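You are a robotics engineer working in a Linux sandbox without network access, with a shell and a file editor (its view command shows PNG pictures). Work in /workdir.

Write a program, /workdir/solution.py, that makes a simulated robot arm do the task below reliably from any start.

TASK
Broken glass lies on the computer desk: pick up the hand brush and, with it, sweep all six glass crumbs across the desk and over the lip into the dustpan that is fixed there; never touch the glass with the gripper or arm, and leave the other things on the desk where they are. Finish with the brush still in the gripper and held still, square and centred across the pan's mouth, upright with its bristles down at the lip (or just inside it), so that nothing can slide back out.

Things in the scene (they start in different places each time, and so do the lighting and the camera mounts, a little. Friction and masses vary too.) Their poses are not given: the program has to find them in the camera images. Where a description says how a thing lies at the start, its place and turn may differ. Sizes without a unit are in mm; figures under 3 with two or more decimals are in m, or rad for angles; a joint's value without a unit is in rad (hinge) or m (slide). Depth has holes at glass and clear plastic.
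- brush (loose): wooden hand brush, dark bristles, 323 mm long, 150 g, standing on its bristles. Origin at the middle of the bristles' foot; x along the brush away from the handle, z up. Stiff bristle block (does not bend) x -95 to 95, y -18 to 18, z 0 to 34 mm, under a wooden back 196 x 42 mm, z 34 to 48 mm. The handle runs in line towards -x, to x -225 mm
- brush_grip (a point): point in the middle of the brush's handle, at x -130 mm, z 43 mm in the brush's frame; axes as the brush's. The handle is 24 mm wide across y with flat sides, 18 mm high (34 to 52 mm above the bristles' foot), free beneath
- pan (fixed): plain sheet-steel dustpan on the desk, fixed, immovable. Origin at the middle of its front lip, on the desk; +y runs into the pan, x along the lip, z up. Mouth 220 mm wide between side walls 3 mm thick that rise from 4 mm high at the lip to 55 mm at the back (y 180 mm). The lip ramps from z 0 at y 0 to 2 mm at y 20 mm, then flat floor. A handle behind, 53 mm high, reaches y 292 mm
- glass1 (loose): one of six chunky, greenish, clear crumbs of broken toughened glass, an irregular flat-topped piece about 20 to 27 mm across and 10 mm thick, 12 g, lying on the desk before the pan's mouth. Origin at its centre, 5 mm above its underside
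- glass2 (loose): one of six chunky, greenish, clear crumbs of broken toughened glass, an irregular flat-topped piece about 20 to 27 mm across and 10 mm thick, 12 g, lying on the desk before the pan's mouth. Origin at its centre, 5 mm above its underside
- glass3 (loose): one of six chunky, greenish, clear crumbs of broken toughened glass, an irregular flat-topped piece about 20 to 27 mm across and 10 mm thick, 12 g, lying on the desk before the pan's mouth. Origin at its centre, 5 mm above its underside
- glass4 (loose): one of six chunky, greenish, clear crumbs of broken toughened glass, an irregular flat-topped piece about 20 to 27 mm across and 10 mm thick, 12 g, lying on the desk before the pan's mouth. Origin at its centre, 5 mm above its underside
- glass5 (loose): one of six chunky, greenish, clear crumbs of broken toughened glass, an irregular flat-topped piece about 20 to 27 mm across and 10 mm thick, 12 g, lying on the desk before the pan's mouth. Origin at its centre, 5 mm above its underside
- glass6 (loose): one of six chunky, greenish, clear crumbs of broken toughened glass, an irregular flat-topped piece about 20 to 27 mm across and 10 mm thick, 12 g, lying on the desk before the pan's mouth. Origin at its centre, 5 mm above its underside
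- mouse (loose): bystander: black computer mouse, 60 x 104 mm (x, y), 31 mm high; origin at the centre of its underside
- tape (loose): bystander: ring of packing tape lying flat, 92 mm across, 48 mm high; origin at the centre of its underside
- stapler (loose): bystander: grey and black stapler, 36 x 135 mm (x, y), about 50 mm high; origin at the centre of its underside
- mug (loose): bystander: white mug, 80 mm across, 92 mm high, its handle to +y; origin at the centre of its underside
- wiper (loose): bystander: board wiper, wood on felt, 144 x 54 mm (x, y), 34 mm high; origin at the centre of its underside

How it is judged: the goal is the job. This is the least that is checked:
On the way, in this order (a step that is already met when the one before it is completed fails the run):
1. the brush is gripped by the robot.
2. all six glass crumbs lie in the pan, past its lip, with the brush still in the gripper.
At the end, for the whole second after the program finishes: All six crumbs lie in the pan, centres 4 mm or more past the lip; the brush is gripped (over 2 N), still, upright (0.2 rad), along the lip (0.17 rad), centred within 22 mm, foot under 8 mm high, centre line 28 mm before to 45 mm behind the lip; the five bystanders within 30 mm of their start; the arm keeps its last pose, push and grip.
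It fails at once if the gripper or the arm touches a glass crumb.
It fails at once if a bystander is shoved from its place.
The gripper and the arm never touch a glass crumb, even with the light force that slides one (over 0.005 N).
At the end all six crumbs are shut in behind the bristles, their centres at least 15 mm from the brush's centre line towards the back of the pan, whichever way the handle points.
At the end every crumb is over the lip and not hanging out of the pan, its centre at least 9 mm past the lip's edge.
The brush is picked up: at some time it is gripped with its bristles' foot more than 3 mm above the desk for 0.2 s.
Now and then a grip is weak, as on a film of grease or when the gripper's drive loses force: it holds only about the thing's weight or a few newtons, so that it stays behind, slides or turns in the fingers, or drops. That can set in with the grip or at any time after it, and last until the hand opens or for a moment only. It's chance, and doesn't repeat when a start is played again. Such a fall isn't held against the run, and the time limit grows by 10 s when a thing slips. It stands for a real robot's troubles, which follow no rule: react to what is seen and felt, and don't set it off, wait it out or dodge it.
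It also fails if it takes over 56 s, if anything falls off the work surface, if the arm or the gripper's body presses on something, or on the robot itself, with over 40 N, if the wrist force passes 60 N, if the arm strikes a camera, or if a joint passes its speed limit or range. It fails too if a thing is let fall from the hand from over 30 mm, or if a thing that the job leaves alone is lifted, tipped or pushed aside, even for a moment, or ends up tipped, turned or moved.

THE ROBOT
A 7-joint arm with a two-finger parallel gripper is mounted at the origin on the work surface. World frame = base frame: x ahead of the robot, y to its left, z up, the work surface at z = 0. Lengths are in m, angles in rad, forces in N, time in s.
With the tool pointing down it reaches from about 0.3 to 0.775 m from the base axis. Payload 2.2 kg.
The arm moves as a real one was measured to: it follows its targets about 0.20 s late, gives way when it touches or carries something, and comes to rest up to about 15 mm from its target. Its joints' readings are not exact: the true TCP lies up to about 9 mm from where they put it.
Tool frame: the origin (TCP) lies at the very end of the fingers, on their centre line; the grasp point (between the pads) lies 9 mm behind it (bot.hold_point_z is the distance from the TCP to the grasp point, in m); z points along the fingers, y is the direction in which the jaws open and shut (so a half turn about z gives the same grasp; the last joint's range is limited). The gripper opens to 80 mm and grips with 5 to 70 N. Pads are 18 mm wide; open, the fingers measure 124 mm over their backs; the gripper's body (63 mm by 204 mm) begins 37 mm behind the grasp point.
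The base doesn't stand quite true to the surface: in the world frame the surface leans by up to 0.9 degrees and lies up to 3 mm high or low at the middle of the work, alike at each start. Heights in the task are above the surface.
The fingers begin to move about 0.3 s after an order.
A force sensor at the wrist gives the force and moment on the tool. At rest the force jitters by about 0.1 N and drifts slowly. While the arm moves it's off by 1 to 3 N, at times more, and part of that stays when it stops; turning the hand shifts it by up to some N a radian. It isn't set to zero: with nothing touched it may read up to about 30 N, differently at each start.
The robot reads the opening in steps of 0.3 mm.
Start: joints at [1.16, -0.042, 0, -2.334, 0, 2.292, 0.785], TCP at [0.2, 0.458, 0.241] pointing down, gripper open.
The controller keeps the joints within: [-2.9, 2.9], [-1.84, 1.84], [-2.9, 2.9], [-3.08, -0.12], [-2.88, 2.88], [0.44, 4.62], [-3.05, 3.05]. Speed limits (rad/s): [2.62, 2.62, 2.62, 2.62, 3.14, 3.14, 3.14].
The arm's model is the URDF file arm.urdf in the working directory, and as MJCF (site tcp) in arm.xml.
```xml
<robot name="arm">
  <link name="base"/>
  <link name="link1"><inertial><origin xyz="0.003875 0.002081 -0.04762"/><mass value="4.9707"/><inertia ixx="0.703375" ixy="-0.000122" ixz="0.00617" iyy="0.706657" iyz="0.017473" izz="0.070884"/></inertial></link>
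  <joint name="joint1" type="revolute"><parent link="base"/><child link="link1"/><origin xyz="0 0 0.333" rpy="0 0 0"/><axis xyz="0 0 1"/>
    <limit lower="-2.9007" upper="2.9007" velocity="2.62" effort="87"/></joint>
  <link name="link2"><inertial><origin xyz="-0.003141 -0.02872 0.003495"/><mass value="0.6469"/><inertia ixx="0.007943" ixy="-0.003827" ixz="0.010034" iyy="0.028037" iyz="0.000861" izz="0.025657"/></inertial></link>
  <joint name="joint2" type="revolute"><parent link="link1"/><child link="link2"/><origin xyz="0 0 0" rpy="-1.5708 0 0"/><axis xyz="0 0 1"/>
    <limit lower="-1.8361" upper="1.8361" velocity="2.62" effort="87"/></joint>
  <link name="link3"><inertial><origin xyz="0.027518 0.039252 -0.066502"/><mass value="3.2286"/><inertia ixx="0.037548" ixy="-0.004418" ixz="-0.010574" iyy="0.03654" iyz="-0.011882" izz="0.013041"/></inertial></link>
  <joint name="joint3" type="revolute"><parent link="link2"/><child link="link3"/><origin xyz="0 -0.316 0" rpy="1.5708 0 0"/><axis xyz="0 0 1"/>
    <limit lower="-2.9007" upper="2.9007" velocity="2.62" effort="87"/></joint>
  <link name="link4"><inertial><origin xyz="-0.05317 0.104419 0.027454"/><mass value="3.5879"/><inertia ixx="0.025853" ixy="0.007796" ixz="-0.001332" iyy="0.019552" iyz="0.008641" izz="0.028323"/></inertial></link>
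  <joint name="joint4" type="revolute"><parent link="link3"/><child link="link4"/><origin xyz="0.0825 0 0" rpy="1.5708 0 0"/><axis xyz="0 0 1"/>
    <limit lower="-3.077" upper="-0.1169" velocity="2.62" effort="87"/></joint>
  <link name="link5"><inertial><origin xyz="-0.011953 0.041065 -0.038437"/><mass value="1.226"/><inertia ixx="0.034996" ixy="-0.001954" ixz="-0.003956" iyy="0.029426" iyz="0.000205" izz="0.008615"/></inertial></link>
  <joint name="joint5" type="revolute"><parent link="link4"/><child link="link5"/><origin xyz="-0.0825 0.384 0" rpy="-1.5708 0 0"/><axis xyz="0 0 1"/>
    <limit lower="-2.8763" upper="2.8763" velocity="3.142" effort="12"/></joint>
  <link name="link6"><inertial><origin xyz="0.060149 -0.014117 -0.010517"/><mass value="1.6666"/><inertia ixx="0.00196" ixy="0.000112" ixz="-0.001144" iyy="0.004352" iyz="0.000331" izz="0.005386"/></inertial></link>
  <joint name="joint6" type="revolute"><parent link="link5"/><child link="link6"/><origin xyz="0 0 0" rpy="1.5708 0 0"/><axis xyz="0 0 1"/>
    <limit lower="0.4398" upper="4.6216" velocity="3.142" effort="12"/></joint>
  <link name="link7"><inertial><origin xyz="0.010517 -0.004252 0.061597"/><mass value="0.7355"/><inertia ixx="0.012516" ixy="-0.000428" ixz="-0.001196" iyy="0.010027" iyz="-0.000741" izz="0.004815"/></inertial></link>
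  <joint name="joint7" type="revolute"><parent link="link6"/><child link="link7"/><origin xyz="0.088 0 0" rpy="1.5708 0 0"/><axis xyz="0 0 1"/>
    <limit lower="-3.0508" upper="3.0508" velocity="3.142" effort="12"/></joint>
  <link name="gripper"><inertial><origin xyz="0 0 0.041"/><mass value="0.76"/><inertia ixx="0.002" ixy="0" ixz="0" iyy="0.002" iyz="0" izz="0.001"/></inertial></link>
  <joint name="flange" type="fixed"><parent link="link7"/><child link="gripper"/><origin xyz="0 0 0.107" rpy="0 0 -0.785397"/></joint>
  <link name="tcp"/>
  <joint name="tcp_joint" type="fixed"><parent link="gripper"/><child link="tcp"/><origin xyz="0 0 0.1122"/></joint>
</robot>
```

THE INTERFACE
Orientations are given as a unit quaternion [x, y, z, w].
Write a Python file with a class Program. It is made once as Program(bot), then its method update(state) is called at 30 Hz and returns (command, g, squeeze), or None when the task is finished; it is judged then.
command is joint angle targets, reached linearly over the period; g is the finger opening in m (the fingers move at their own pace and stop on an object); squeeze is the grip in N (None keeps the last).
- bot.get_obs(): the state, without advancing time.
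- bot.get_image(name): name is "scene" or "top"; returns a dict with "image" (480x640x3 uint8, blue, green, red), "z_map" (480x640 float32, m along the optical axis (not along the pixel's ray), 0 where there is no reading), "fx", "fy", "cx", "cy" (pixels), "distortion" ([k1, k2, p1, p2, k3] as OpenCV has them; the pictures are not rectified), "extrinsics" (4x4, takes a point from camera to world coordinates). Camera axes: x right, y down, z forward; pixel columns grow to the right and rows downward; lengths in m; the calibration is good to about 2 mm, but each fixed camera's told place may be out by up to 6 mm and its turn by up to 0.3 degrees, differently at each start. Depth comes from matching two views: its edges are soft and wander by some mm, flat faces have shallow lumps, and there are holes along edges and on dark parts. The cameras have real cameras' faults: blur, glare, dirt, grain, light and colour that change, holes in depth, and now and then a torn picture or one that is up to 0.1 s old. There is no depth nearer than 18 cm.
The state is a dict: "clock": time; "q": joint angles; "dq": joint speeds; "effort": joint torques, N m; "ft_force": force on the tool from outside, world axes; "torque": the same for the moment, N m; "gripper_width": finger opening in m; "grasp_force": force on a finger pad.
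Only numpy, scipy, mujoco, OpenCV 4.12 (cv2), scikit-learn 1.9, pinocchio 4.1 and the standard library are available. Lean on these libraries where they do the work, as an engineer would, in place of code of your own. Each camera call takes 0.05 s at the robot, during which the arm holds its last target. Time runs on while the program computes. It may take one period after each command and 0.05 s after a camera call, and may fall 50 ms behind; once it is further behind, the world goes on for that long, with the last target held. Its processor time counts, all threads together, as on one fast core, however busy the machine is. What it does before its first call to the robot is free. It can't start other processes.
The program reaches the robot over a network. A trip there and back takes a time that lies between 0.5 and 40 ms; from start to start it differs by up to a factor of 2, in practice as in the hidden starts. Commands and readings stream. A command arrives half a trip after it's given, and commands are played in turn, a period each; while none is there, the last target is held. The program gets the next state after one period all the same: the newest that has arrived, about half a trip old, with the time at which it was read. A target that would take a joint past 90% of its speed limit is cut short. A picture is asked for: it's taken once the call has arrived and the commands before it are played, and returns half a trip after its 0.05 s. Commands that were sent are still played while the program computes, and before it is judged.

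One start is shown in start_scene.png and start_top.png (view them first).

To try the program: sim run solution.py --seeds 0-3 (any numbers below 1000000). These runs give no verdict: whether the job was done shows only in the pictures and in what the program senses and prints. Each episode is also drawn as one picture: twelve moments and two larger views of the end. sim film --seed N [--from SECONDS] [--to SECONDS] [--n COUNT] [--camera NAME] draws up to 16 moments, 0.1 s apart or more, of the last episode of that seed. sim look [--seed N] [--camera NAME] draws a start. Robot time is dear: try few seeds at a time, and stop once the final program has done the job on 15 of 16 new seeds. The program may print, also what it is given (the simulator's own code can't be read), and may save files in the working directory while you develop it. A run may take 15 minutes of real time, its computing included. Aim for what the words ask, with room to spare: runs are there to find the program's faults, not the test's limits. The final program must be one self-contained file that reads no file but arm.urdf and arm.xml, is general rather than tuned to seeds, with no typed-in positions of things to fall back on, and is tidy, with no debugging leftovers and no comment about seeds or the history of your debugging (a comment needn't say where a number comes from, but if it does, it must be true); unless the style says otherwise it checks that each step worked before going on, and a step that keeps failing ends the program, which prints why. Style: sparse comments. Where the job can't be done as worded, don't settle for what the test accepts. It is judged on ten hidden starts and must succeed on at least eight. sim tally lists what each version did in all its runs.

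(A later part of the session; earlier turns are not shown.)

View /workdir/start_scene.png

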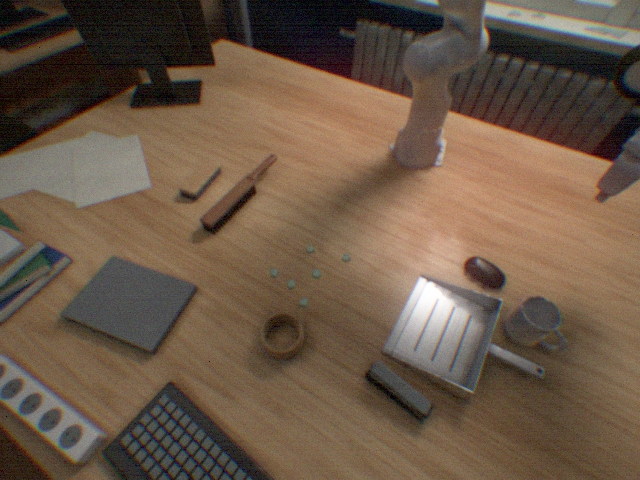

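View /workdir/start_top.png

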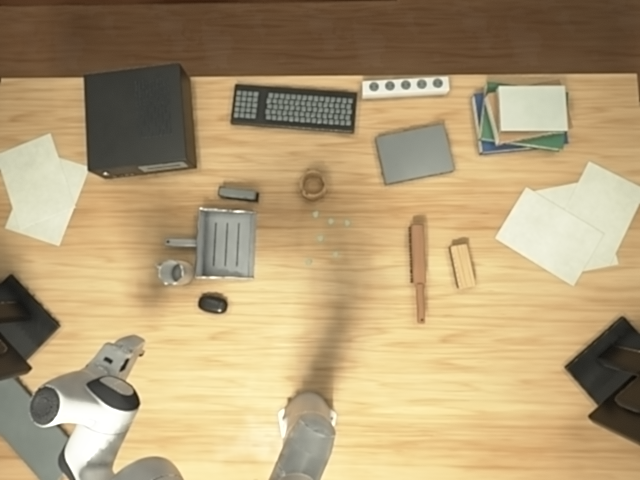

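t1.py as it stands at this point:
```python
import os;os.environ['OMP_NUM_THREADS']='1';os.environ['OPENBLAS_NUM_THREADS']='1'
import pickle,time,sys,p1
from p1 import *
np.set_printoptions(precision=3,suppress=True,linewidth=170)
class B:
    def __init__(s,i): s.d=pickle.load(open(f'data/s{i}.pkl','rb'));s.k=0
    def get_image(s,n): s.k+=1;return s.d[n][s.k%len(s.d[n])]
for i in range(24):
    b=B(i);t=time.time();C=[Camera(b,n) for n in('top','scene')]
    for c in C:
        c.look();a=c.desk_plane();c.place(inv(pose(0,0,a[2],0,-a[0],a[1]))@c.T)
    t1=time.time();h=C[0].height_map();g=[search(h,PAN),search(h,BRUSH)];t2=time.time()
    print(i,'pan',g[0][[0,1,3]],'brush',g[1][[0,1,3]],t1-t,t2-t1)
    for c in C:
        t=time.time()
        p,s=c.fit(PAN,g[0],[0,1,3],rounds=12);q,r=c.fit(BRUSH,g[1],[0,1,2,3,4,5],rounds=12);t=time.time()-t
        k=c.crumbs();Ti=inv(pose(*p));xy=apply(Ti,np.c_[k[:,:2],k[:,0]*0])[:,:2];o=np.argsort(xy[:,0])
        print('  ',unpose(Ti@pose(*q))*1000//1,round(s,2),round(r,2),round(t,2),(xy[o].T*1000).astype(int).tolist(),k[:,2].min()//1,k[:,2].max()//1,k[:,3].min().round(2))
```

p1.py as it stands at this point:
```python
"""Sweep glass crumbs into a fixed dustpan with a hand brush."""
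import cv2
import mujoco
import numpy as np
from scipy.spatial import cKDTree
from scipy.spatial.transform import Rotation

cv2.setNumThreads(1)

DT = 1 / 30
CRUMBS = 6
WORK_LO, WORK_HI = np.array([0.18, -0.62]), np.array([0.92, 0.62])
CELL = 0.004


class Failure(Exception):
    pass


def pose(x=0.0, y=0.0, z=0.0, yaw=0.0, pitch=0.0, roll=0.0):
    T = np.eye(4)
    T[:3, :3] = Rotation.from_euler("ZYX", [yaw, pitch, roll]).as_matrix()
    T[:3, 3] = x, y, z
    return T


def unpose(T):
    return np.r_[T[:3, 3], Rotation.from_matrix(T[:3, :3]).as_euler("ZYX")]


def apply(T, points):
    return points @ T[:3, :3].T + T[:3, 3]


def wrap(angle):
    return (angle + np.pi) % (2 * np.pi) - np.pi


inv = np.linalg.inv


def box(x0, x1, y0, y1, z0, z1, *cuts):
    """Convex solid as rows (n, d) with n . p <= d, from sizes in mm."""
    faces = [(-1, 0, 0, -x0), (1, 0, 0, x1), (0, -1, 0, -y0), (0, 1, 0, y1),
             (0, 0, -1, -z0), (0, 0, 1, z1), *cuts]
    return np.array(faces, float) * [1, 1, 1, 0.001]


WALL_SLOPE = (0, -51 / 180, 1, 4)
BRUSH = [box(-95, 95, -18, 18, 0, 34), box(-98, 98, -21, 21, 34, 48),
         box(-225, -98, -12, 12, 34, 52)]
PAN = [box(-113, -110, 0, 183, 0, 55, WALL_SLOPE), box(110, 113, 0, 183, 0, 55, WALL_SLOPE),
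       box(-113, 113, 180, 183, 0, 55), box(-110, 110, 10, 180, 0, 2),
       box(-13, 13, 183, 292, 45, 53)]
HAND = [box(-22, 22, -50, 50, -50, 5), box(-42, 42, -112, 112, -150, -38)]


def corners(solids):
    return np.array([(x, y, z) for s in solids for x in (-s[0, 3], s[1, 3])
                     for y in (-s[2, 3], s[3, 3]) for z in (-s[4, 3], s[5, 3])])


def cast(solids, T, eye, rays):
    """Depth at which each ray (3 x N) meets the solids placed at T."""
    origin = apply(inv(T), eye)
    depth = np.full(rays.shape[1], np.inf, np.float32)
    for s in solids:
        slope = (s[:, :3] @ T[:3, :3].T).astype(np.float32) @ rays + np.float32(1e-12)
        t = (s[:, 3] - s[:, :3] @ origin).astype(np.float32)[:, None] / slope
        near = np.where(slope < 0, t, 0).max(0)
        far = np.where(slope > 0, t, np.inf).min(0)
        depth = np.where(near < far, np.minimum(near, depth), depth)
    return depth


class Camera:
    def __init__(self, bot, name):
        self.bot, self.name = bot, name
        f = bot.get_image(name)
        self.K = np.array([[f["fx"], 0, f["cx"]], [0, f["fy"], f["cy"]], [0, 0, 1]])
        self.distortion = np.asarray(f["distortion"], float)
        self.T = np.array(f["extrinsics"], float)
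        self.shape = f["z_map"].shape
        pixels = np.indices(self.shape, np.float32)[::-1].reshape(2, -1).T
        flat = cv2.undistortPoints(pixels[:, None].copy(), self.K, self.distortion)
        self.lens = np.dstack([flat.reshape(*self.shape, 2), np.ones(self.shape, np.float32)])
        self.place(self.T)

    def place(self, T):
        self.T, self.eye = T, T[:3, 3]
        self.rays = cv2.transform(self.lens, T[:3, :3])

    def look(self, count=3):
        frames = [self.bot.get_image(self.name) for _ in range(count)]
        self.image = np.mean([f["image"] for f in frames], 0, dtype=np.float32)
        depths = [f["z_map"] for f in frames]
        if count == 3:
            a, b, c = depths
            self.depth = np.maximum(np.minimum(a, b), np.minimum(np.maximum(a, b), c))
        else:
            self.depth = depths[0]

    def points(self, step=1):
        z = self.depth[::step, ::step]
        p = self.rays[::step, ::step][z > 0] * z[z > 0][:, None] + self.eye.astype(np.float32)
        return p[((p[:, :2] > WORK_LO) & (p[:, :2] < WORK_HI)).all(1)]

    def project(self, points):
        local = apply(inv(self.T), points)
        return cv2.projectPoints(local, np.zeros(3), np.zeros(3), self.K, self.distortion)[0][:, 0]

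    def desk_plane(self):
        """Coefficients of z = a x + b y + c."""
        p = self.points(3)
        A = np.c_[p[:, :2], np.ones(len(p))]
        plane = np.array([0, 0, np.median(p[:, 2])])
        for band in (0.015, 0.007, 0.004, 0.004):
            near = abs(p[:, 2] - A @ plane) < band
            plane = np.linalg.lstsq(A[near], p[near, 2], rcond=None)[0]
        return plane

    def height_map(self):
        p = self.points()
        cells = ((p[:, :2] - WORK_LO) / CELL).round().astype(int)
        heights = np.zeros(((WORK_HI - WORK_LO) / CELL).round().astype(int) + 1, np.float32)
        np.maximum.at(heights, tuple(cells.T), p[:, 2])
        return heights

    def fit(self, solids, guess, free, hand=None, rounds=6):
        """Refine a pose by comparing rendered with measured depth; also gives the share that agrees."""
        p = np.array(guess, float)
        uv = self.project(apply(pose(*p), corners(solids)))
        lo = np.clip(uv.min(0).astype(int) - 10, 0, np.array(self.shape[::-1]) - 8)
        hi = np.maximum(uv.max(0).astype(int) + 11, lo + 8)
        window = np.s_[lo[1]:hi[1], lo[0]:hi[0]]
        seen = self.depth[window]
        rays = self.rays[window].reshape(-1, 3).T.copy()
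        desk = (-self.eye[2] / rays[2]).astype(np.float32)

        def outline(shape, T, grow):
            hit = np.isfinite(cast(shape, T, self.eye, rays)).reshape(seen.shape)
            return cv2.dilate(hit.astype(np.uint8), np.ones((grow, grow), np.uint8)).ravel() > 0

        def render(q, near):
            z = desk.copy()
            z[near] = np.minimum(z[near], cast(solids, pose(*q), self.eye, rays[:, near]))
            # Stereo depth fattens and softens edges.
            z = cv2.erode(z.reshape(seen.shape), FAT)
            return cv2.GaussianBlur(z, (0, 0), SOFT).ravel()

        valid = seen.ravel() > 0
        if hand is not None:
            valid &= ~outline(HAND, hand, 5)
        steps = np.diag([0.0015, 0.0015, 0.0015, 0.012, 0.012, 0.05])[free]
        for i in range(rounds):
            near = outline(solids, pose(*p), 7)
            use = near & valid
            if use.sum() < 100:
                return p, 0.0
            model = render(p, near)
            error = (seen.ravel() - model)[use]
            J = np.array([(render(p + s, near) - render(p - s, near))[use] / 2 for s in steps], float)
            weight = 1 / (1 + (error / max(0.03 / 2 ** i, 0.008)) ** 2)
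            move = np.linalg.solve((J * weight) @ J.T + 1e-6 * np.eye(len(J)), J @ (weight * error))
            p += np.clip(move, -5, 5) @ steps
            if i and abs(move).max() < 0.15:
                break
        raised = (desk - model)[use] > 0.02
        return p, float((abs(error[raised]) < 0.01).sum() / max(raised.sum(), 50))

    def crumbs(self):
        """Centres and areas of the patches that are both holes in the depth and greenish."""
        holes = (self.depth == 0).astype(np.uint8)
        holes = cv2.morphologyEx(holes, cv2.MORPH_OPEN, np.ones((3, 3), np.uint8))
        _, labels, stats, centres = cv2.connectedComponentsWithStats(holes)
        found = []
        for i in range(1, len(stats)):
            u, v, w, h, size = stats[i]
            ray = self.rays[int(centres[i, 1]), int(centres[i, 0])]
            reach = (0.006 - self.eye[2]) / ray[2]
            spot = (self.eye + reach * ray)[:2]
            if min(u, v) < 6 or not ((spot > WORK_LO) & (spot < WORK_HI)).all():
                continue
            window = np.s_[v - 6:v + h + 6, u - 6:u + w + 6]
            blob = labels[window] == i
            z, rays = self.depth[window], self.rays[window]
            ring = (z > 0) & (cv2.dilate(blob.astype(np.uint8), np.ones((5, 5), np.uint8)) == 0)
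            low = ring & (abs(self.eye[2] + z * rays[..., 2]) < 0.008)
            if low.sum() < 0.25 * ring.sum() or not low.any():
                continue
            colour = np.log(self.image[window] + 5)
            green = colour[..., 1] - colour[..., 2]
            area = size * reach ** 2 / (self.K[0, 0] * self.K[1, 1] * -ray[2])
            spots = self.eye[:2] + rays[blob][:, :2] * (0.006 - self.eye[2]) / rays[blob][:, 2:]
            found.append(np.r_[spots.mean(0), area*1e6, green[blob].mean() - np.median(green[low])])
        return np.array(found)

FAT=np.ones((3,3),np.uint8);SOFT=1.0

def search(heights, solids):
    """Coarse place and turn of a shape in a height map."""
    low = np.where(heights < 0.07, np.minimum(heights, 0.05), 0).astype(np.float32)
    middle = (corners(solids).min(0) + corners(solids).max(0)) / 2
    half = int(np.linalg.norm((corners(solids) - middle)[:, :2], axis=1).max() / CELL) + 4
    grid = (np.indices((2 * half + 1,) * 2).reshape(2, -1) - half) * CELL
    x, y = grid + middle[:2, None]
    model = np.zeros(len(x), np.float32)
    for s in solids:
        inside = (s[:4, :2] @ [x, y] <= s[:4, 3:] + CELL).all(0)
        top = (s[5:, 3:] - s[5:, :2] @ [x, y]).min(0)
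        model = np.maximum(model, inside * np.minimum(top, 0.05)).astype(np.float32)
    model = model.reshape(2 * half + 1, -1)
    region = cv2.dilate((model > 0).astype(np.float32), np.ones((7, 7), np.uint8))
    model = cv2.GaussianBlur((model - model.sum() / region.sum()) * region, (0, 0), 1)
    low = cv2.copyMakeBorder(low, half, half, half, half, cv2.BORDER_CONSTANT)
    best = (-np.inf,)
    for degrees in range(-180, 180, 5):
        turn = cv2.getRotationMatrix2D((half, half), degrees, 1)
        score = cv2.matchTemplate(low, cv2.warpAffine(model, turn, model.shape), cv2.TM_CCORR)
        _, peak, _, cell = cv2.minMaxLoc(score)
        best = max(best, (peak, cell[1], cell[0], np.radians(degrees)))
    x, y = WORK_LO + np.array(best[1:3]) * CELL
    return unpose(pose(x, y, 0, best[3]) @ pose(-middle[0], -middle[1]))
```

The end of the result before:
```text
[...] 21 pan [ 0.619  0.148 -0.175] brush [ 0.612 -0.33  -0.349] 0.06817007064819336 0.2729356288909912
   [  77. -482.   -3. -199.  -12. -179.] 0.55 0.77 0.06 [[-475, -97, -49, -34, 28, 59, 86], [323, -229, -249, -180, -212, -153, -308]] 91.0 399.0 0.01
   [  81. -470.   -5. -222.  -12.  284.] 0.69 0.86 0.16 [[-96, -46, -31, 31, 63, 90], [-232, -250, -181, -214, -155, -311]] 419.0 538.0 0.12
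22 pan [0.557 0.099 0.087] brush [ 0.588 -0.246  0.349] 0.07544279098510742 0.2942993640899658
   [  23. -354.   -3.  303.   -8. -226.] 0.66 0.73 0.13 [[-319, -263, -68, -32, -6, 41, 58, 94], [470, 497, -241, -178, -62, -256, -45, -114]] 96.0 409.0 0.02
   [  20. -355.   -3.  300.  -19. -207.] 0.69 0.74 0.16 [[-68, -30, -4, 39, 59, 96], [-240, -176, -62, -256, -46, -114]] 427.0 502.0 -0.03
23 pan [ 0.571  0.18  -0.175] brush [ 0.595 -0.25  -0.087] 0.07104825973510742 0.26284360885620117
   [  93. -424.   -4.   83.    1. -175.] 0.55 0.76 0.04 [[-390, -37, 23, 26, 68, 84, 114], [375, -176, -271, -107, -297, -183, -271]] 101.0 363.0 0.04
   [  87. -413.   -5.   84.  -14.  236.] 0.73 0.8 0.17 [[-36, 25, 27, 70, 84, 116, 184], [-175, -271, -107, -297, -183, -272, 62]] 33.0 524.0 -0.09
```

```bash
cd /workdir; cat > t2.py <<'E'
exec(open('t1.py').read().split('for i in range(24)')[0])
S=[]
for i in range(6):
    b=B(i);C=[Camera(b,n) for n in('top','scene')]
    for c in C:
        c.look();a=c.desk_plane();c.place(inv(pose(0,0,a[2],0,-a[0],a[1]))@c.T)
    h=C[0].height_map();S.append((C,[search(h,PAN),search(h,BRUSH)]))
cr=cv2.getStructuringElement(cv2.MORPH_CROSS,(3,3))
for nm,F in(('1',np.ones((1,1),'u1')),('cr',cr),('3',np.ones((3,3),'u1')),('e5',cv2.getStructuringElement(cv2.MORPH_ELLIPSE,(5,5))),('5',np.ones((5,5),'u1'))):
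  for sg in(.5,.7,1,1.3):
    p1.FAT=F;p1.SOFT=sg;R=[]
    for C,g in S:
        r=[]
        for c in C:
            q,s=c.fit(BRUSH,g[1],[0,1,2,3,4],rounds=12)
            r+=[c.fit(PAN,g[0],[0,1,3],rounds=12)[1],s,q[2]*1e3,q[4]]
        R.append(r)
    print(nm,sg,np.mean(R,0))
p1.FAT=np.ones((3,3),'u1');p1.SOFT=.7
rows=[]
for C,g in S[1:3]:
  for c in C:
    row=[]
    for M,gg in zip((PAN,BRUSH),g):
        p,s=c.fit(M,gg,[0,1,3],rounds=12)
        rays=c.rays.reshape(-1,3).T.copy();z=np.minimum(abs(c.eye[2]/rays[2]),cast(M,pose(*p),c.eye,rays)).reshape(480,640).astype('f4')
        z=cv2.GaussianBlur(cv2.erode(z,p1.FAT),(0,0),p1.SOFT)
        u,v=c.project(apply(pose(*p),corners(M))).mean(0).astype(int);w=np.s_[v-70:v+70,u-70:u+70]
        for im in(((c.eye[2]+c.depth*c.rays[...,2])[w]+.01)/.07,(z-c.depth)[w]/.04+.5):
            row.append(cv2.resize(cv2.applyColorMap((im*255).clip(0,255).astype('u1'),cv2.COLORMAP_TURBO),(420,420),interpolation=0))
    rows.append(np.hstack(row))
cv2.imwrite('a.png',np.vstack(rows))
for C,g in S[:3]:
  for c in C:
    p,s=c.fit(BRUSH,g[1],[0,1,3],rounds=12);L=apply(inv(pose(*p)),c.points())*1000
    print([int(np.median(L[(abs(L[:,0]-x)<8)&(abs(L[:,1])<6),2])) for x in range(-215,95,15)])
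    print([int(np.median(np.r_[0,L[(abs(L[:,0])<80)&(abs(L[:,1]-y)<2),2]])) for y in range(-28,29,4)])
E
python t2.py
```

View /workdir/a.png

```text
1 0.5 [ 0.798  0.869 -1.649 -0.003  0.76   0.882 -1.692 -0.006]
1 0.7 [ 0.813  0.907 -1.627 -0.005  0.788  0.899 -1.829 -0.009]
1 1 [ 0.762  0.93  -1.265 -0.004  0.739  0.9   -1.682 -0.009]
1 1.3 [ 0.712  0.93  -0.514 -0.001  0.7    0.897 -1.452 -0.008]
cr 0.5 [ 0.566  0.718 -3.52  -0.002  0.723  0.795 -4.159 -0.01 ]
cr 0.7 [ 0.604  0.734 -3.982  0.001  0.776  0.8   -4.697 -0.011]
cr 1 [ 0.654  0.751 -3.975  0.001  0.777  0.803 -4.681 -0.015]
cr 1.3 [ 0.687  0.758 -3.715  0.001  0.768  0.807 -4.373 -0.015]
3 0.5 [ 0.499  0.696 -4.067 -0.     0.624  0.742 -4.877 -0.012]
3 0.7 [ 0.523  0.709 -4.536  0.003  0.691  0.734 -5.212 -0.014]
3 1 [ 0.582  0.719 -4.134  0.001  0.715  0.728 -5.239 -0.02 ]
3 1.3 [ 0.624  0.722 -4.025  0.002  0.727  0.736 -5.07  -0.022]
e5 0.5 [ 0.274  0.6   -5.597  0.002  0.488  0.684 -6.491 -0.016]
e5 0.7 [ 0.316  0.609 -5.201 -0.005  0.52   0.67  -6.588 -0.023]
e5 1 [ 0.365  0.612 -5.233 -0.004  0.56   0.656 -6.657 -0.029]
e5 1.3 [ 0.434  0.615 -4.549 -0.006  0.588  0.666 -6.43  -0.027]
5 0.5 [ 0.25   0.581 -5.725  0.     0.419  0.623 -6.896 -0.019]
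5 0.7 [ 0.295  0.587 -5.613 -0.005  0.443  0.604 -6.936 -0.033]
5 1 [ 0.366  0.595 -5.255 -0.006  0.472  0.608 -6.634 -0.034]
5 1.3 [ 0.394  0.606 -4.652 -0.002  0.496  0.627 -6.16  -0.029]
[48, 51, 52, 51, 52, 51, 51, 51, 48, 48, 49, 48, 48, 47, 47, 47, 47, 46, 47, 47, 47]
[22, 32, 41, 46, 47, 47, 47, 48, 47, 48, 45, 31, 8, 0, 0]
[3, 10, 6, 8, 10, 47, 50, 51, 48, 48, 48, 48, 47, 47, 47, 47, 48, 47, 47, 48, 38]
[30, 35, 40, 45, 46, 47, 47, 47, 48, 48, 48, 28, 18, 0, 0]
[50, 51, 51, 50, 50, 50, 50, 52, 48, 47, 50, 49, 49, 49, 48, 48, 48, 47, 49, 47, 46]
[18, 28, 39, 45, 47, 48, 47, 49, 49, 49, 48, 29, 6, 0, 0]
[5, 8, 29, 31, 25, 33, 51, 51, 50, 47, 47, 47, 47, 48, 48, 48, 48, 48, 48, 48, 49]
[36, 41, 45, 47, 47, 47, 48, 48, 48, 48, 22, 10, 0, 0, 0]
[49, 50, 51, 50, 51, 52, 51, 52, 48, 48, 47, 47, 48, 48, 46, 46, 48, 49, 49, 47, 46]
[8, 22, 35, 45, 47, 48, 48, 48, 48, 48, 48, 44, 14, 1, 0]
[9, 4, 3, 2, 2, 1, 2, 49, 47, 46, 47, 48, 47, 47, 46, 46, 46, 46, 47, 48, 47]
[31, 34, 39, 41, 44, 46, 47, 47, 47, 47, 47, 28, 21, 18, 0]
```

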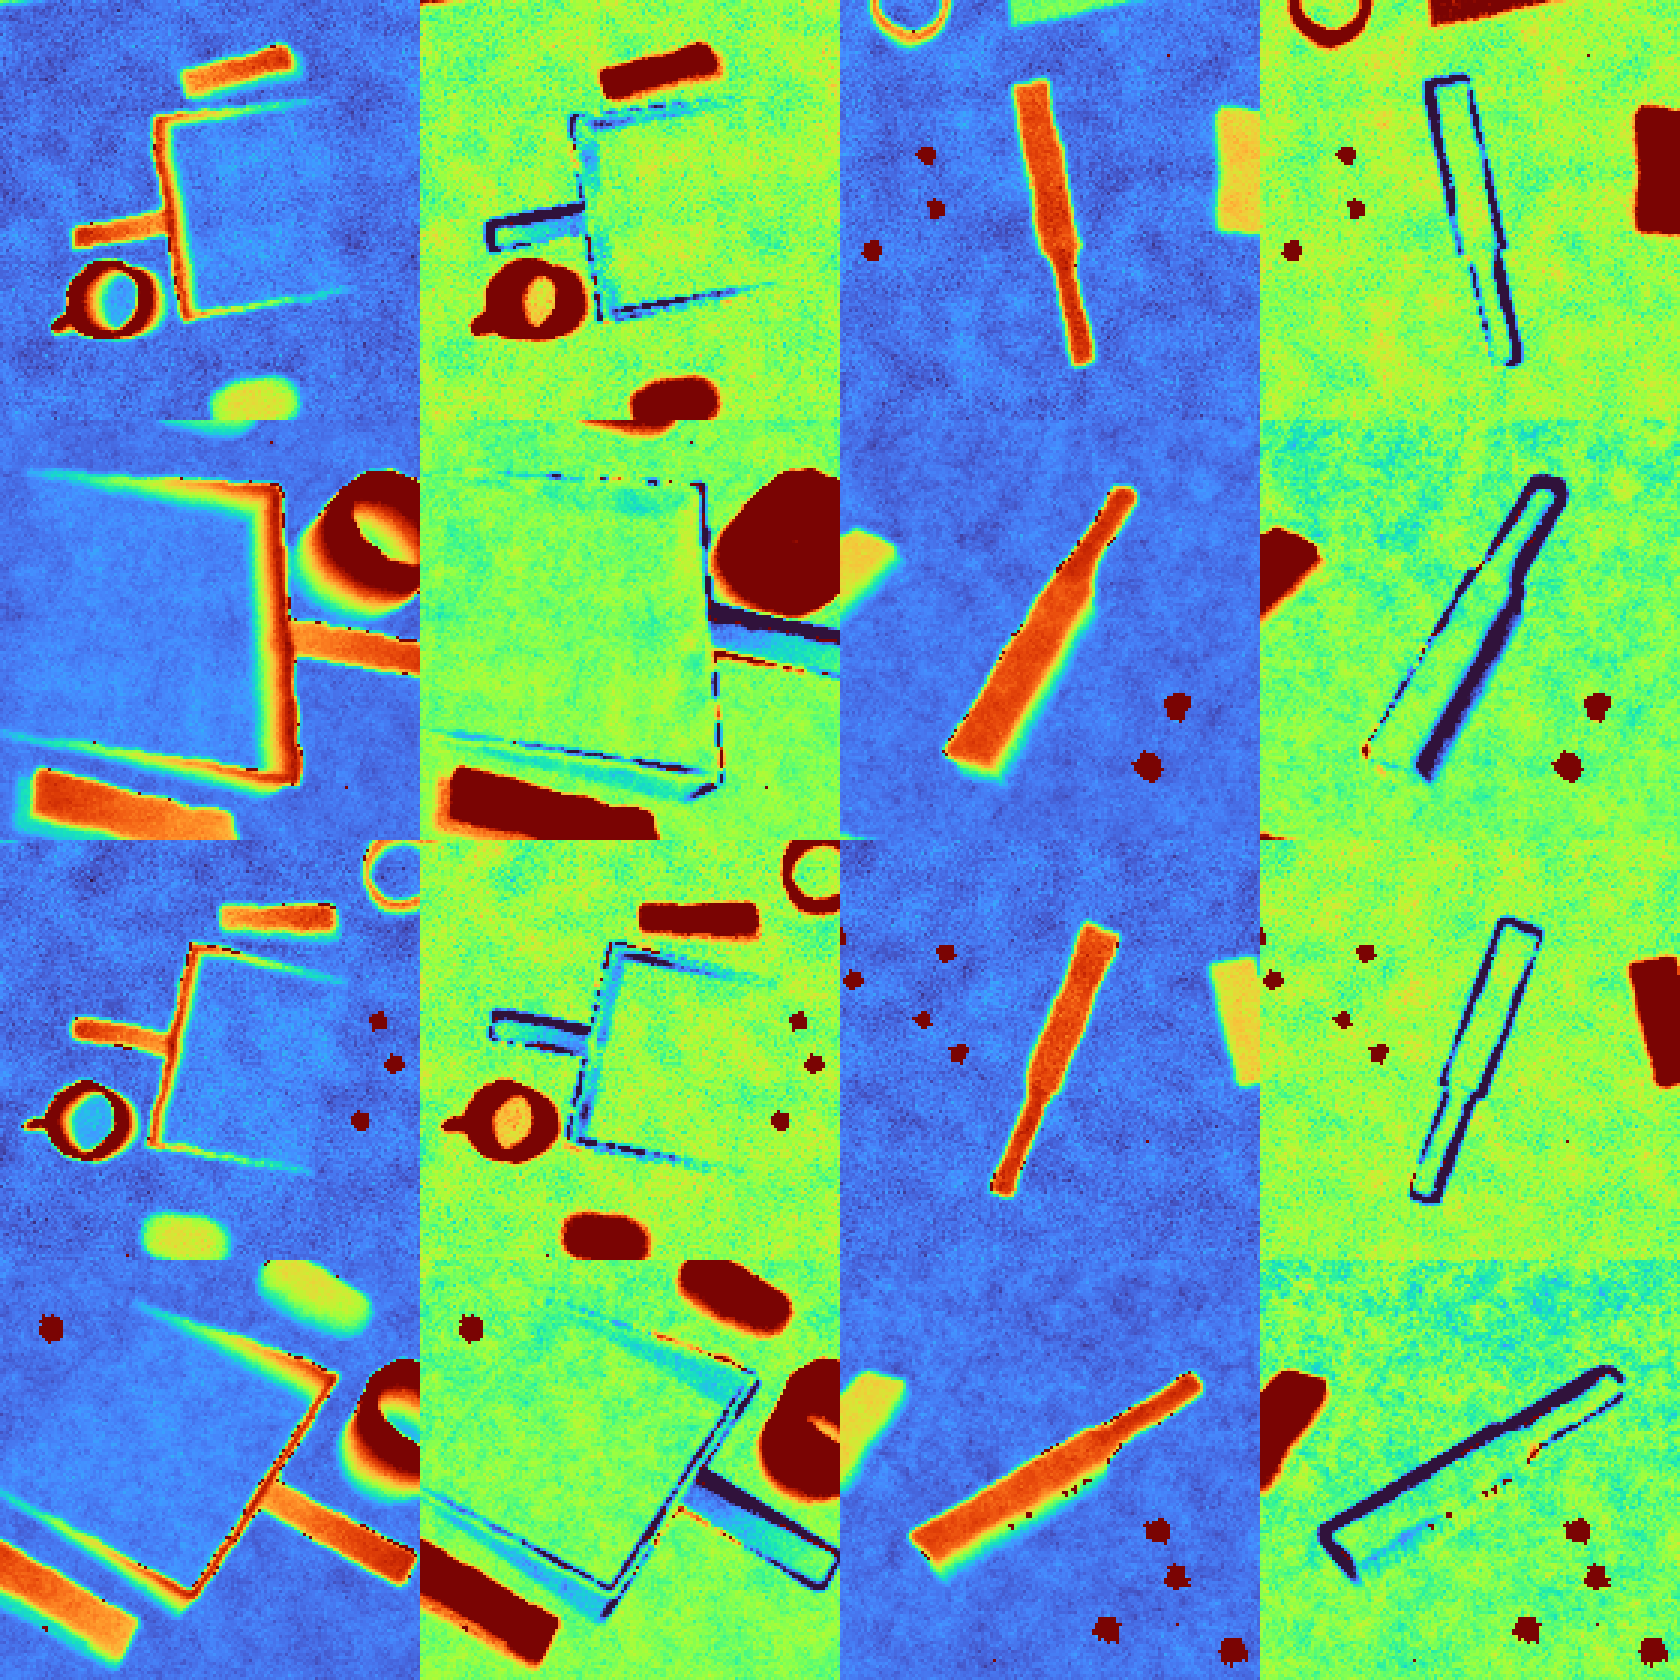

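```bash
cd /workdir; python - <<'E'
s=open('p1.py').read()
s=s.replace("""            # Stereo depth fattens and softens edges.
            z = cv2.erode(z.reshape(seen.shape), FAT)
            return cv2.GaussianBlur(z, (0, 0), SOFT).ravel()
""","""            return cv2.GaussianBlur(z.reshape(seen.shape), (0, 0), 0.9).ravel()
""").replace("FAT=np.ones((3,3),np.uint8);SOFT=1.0\n","")
s=s.replace("box(-13, 13, 183, 292, 45, 53)]","box(-13, 13, 183, 292, 38, 53, (0, -0.08, 1, 30))]")
open('p1.py','w').write(s)
E
cat > t3.py <<'E'
exec(open('t1.py').read().split('for i in range(24)')[0])
R=[];ims=[]
for i in range(24):
    b=B(i);C=[Camera(b,n) for n in('top','scene')]
    for c in C:
        c.look();a=c.desk_plane();c.place(inv(pose(0,0,a[2],0,-a[0],a[1]))@c.T)
    h=C[0].height_map();g=[search(h,PAN),search(h,BRUSH)];r=[]
    ims.append(cv2.applyColorMap((h[::-1,::-1]/.1*255).clip(0,255).astype('u1'),cv2.COLORMAP_TURBO))
    for c in C:
        p,s=c.fit(PAN,g[0],[0,1,3],rounds=12);q,t=c.fit(BRUSH,g[1],[0,1,2,3,4],rounds=12);q2,_=c.fit(BRUSH,q,[0,1,2,3,4,5],rounds=12)
        k=c.crumbs();k=k[np.argsort(-k[:,2])[:6]];Ti=inv(pose(*p));xy=apply(Ti,np.c_[k[:,:2],k[:,0]*0])[:,:2]
        r.append(np.r_[xy.mean(0),unpose(Ti@pose(*q))[[0,1,3]],p[[0,1,3]],q[[2,4]],q2[5],s/10,t/10]*1000)
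    for x,y in k[:,:2]: cv2.circle(ims[-1],(int((.62-y)/CELL),int((.92-x)/CELL)),3,(255,255,255),-1)
    R.append(np.r_[(r[1]-r[0])[:8],r[0][8:],r[1][8:]]);print(i,R[-1].round().astype(int))
print(np.mean(R,0).round(1),'\n',np.std(R,0).round(1))
cv2.imwrite('a.png',cv2.resize(np.vstack([np.hstack(ims[i:i+4]) for i in range(0,24,4)]),None,fx=1.5,fy=1.5))
E
python t3.py
```

View /workdir/a.png

```text
0 [  3   1   5   2  16 -11  -2  -8  -1  -7 -29  88  92  -1 -10  43  80  91]
1 [  0   3  -2   4   7   7 -11   3  -2   4 -98  82  91  -2 -12  10  88  91]
2 [   3    1    4    1   19   -9    4   -9   -1   -6 -111   77   95   -3   -1   64   77   89]
3 [ -5   2 -13   3   2   3   2  14  -1 -13   3  86  91  -1 -10  92  85  88]
4 [  4   1   3   0  11  -2   1   2  -1  -7  16  88  94  -1 -14  44  79  92]
5 [  5   0   5   0  17   0  -1  -2  -2   2 -45  90  92  -2  -5  78  88  93]
6 [   5    1    5    2   31    4    2  -10    0   -6 -125   87   94   -1  -10   38   84   92]
7 [ 1  1  2  1 12  0  3 -7 -2  5 40 88 93 -2 -4 24 87 89]
8 [  6  -1   9   1  33   2   2 -13  -2  -2 -18  87  95  -1  -7  68  85  89]
9 [  4   1   6   0  17 -11   1 -10  -1  -3 -41  85  94  -1 -11 -13  79  92]
10 [  3   1   3   0  27   0   4  -9  -1 -13 -95  84  93  -1  -5  -6  78  90]
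11 [  1   0  -2   0  11   4  -2   2  -1  -7 -99  87  95  -2  -7  55  76  91]
12 [  2  -1   0  -2   5   0  -2  -1  -1   3 -31  90  93  -2  -5  54  84  91]
13 [  3   1   0  -1  -2  -9  -3  -2   0 -16 -81  83  93  -1  -5 -27  81  92]
14 [ 1  0  0  0 13  2 -1 -4 -2 -4 -2 84 91 -2 -6 74 79 92]
15 [  1   2   0   1   8   0  -3  -3  -2   2 -61  85  93  -2  -8  87  78  90]
16 [  -3    3   -7    3    3    7    7    8   -2  -13 -158   83   94   -1   -5  -19   85   91]
17 [-72 -55   3   0  13  10  -5  -2  -1  -7  66  80  94  -2 -11  10  82  90]
18 [  3   0   2  -2   8  -2   1  -8  -1  -2 -44  86  95  -1  -8  13  78  92]
19 [ 2  1  0  1  5 -6 -4 -6 -3 26 21 87 92 -2 -7 63 84 89]
20 [  1   0  -2  -2   0   2   2   0  -1  -3 -98  82  93  -1  -6 -53  81  91]
21 [  3  -2   7  -3   4  -7  -5  -5   0 -19  15  87  96  -1  -6  80  76  93]
22 [   4    1    5    1    7   -6    5   -4   -1   -4 -105   84   94   -1  -10  -39   82   89]
23 [  6   1   7   1  29  -6   7  -9  -2  -2 -34  86  94  -1  -9  -2  85  91]
[ -0.8  -1.5   1.8   0.5  12.3  -1.1   0.1  -3.5  -1.3  -3.8 -46.3  85.3  93.3  -1.5  -7.6  30.7  81.7  90.7] 
 [15.1 11.3  4.7  1.6  9.6  5.8  4.2  6.1  0.8  8.7 56.4  3.   1.3  0.5  3.1 41.7  3.7  1.3]
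```

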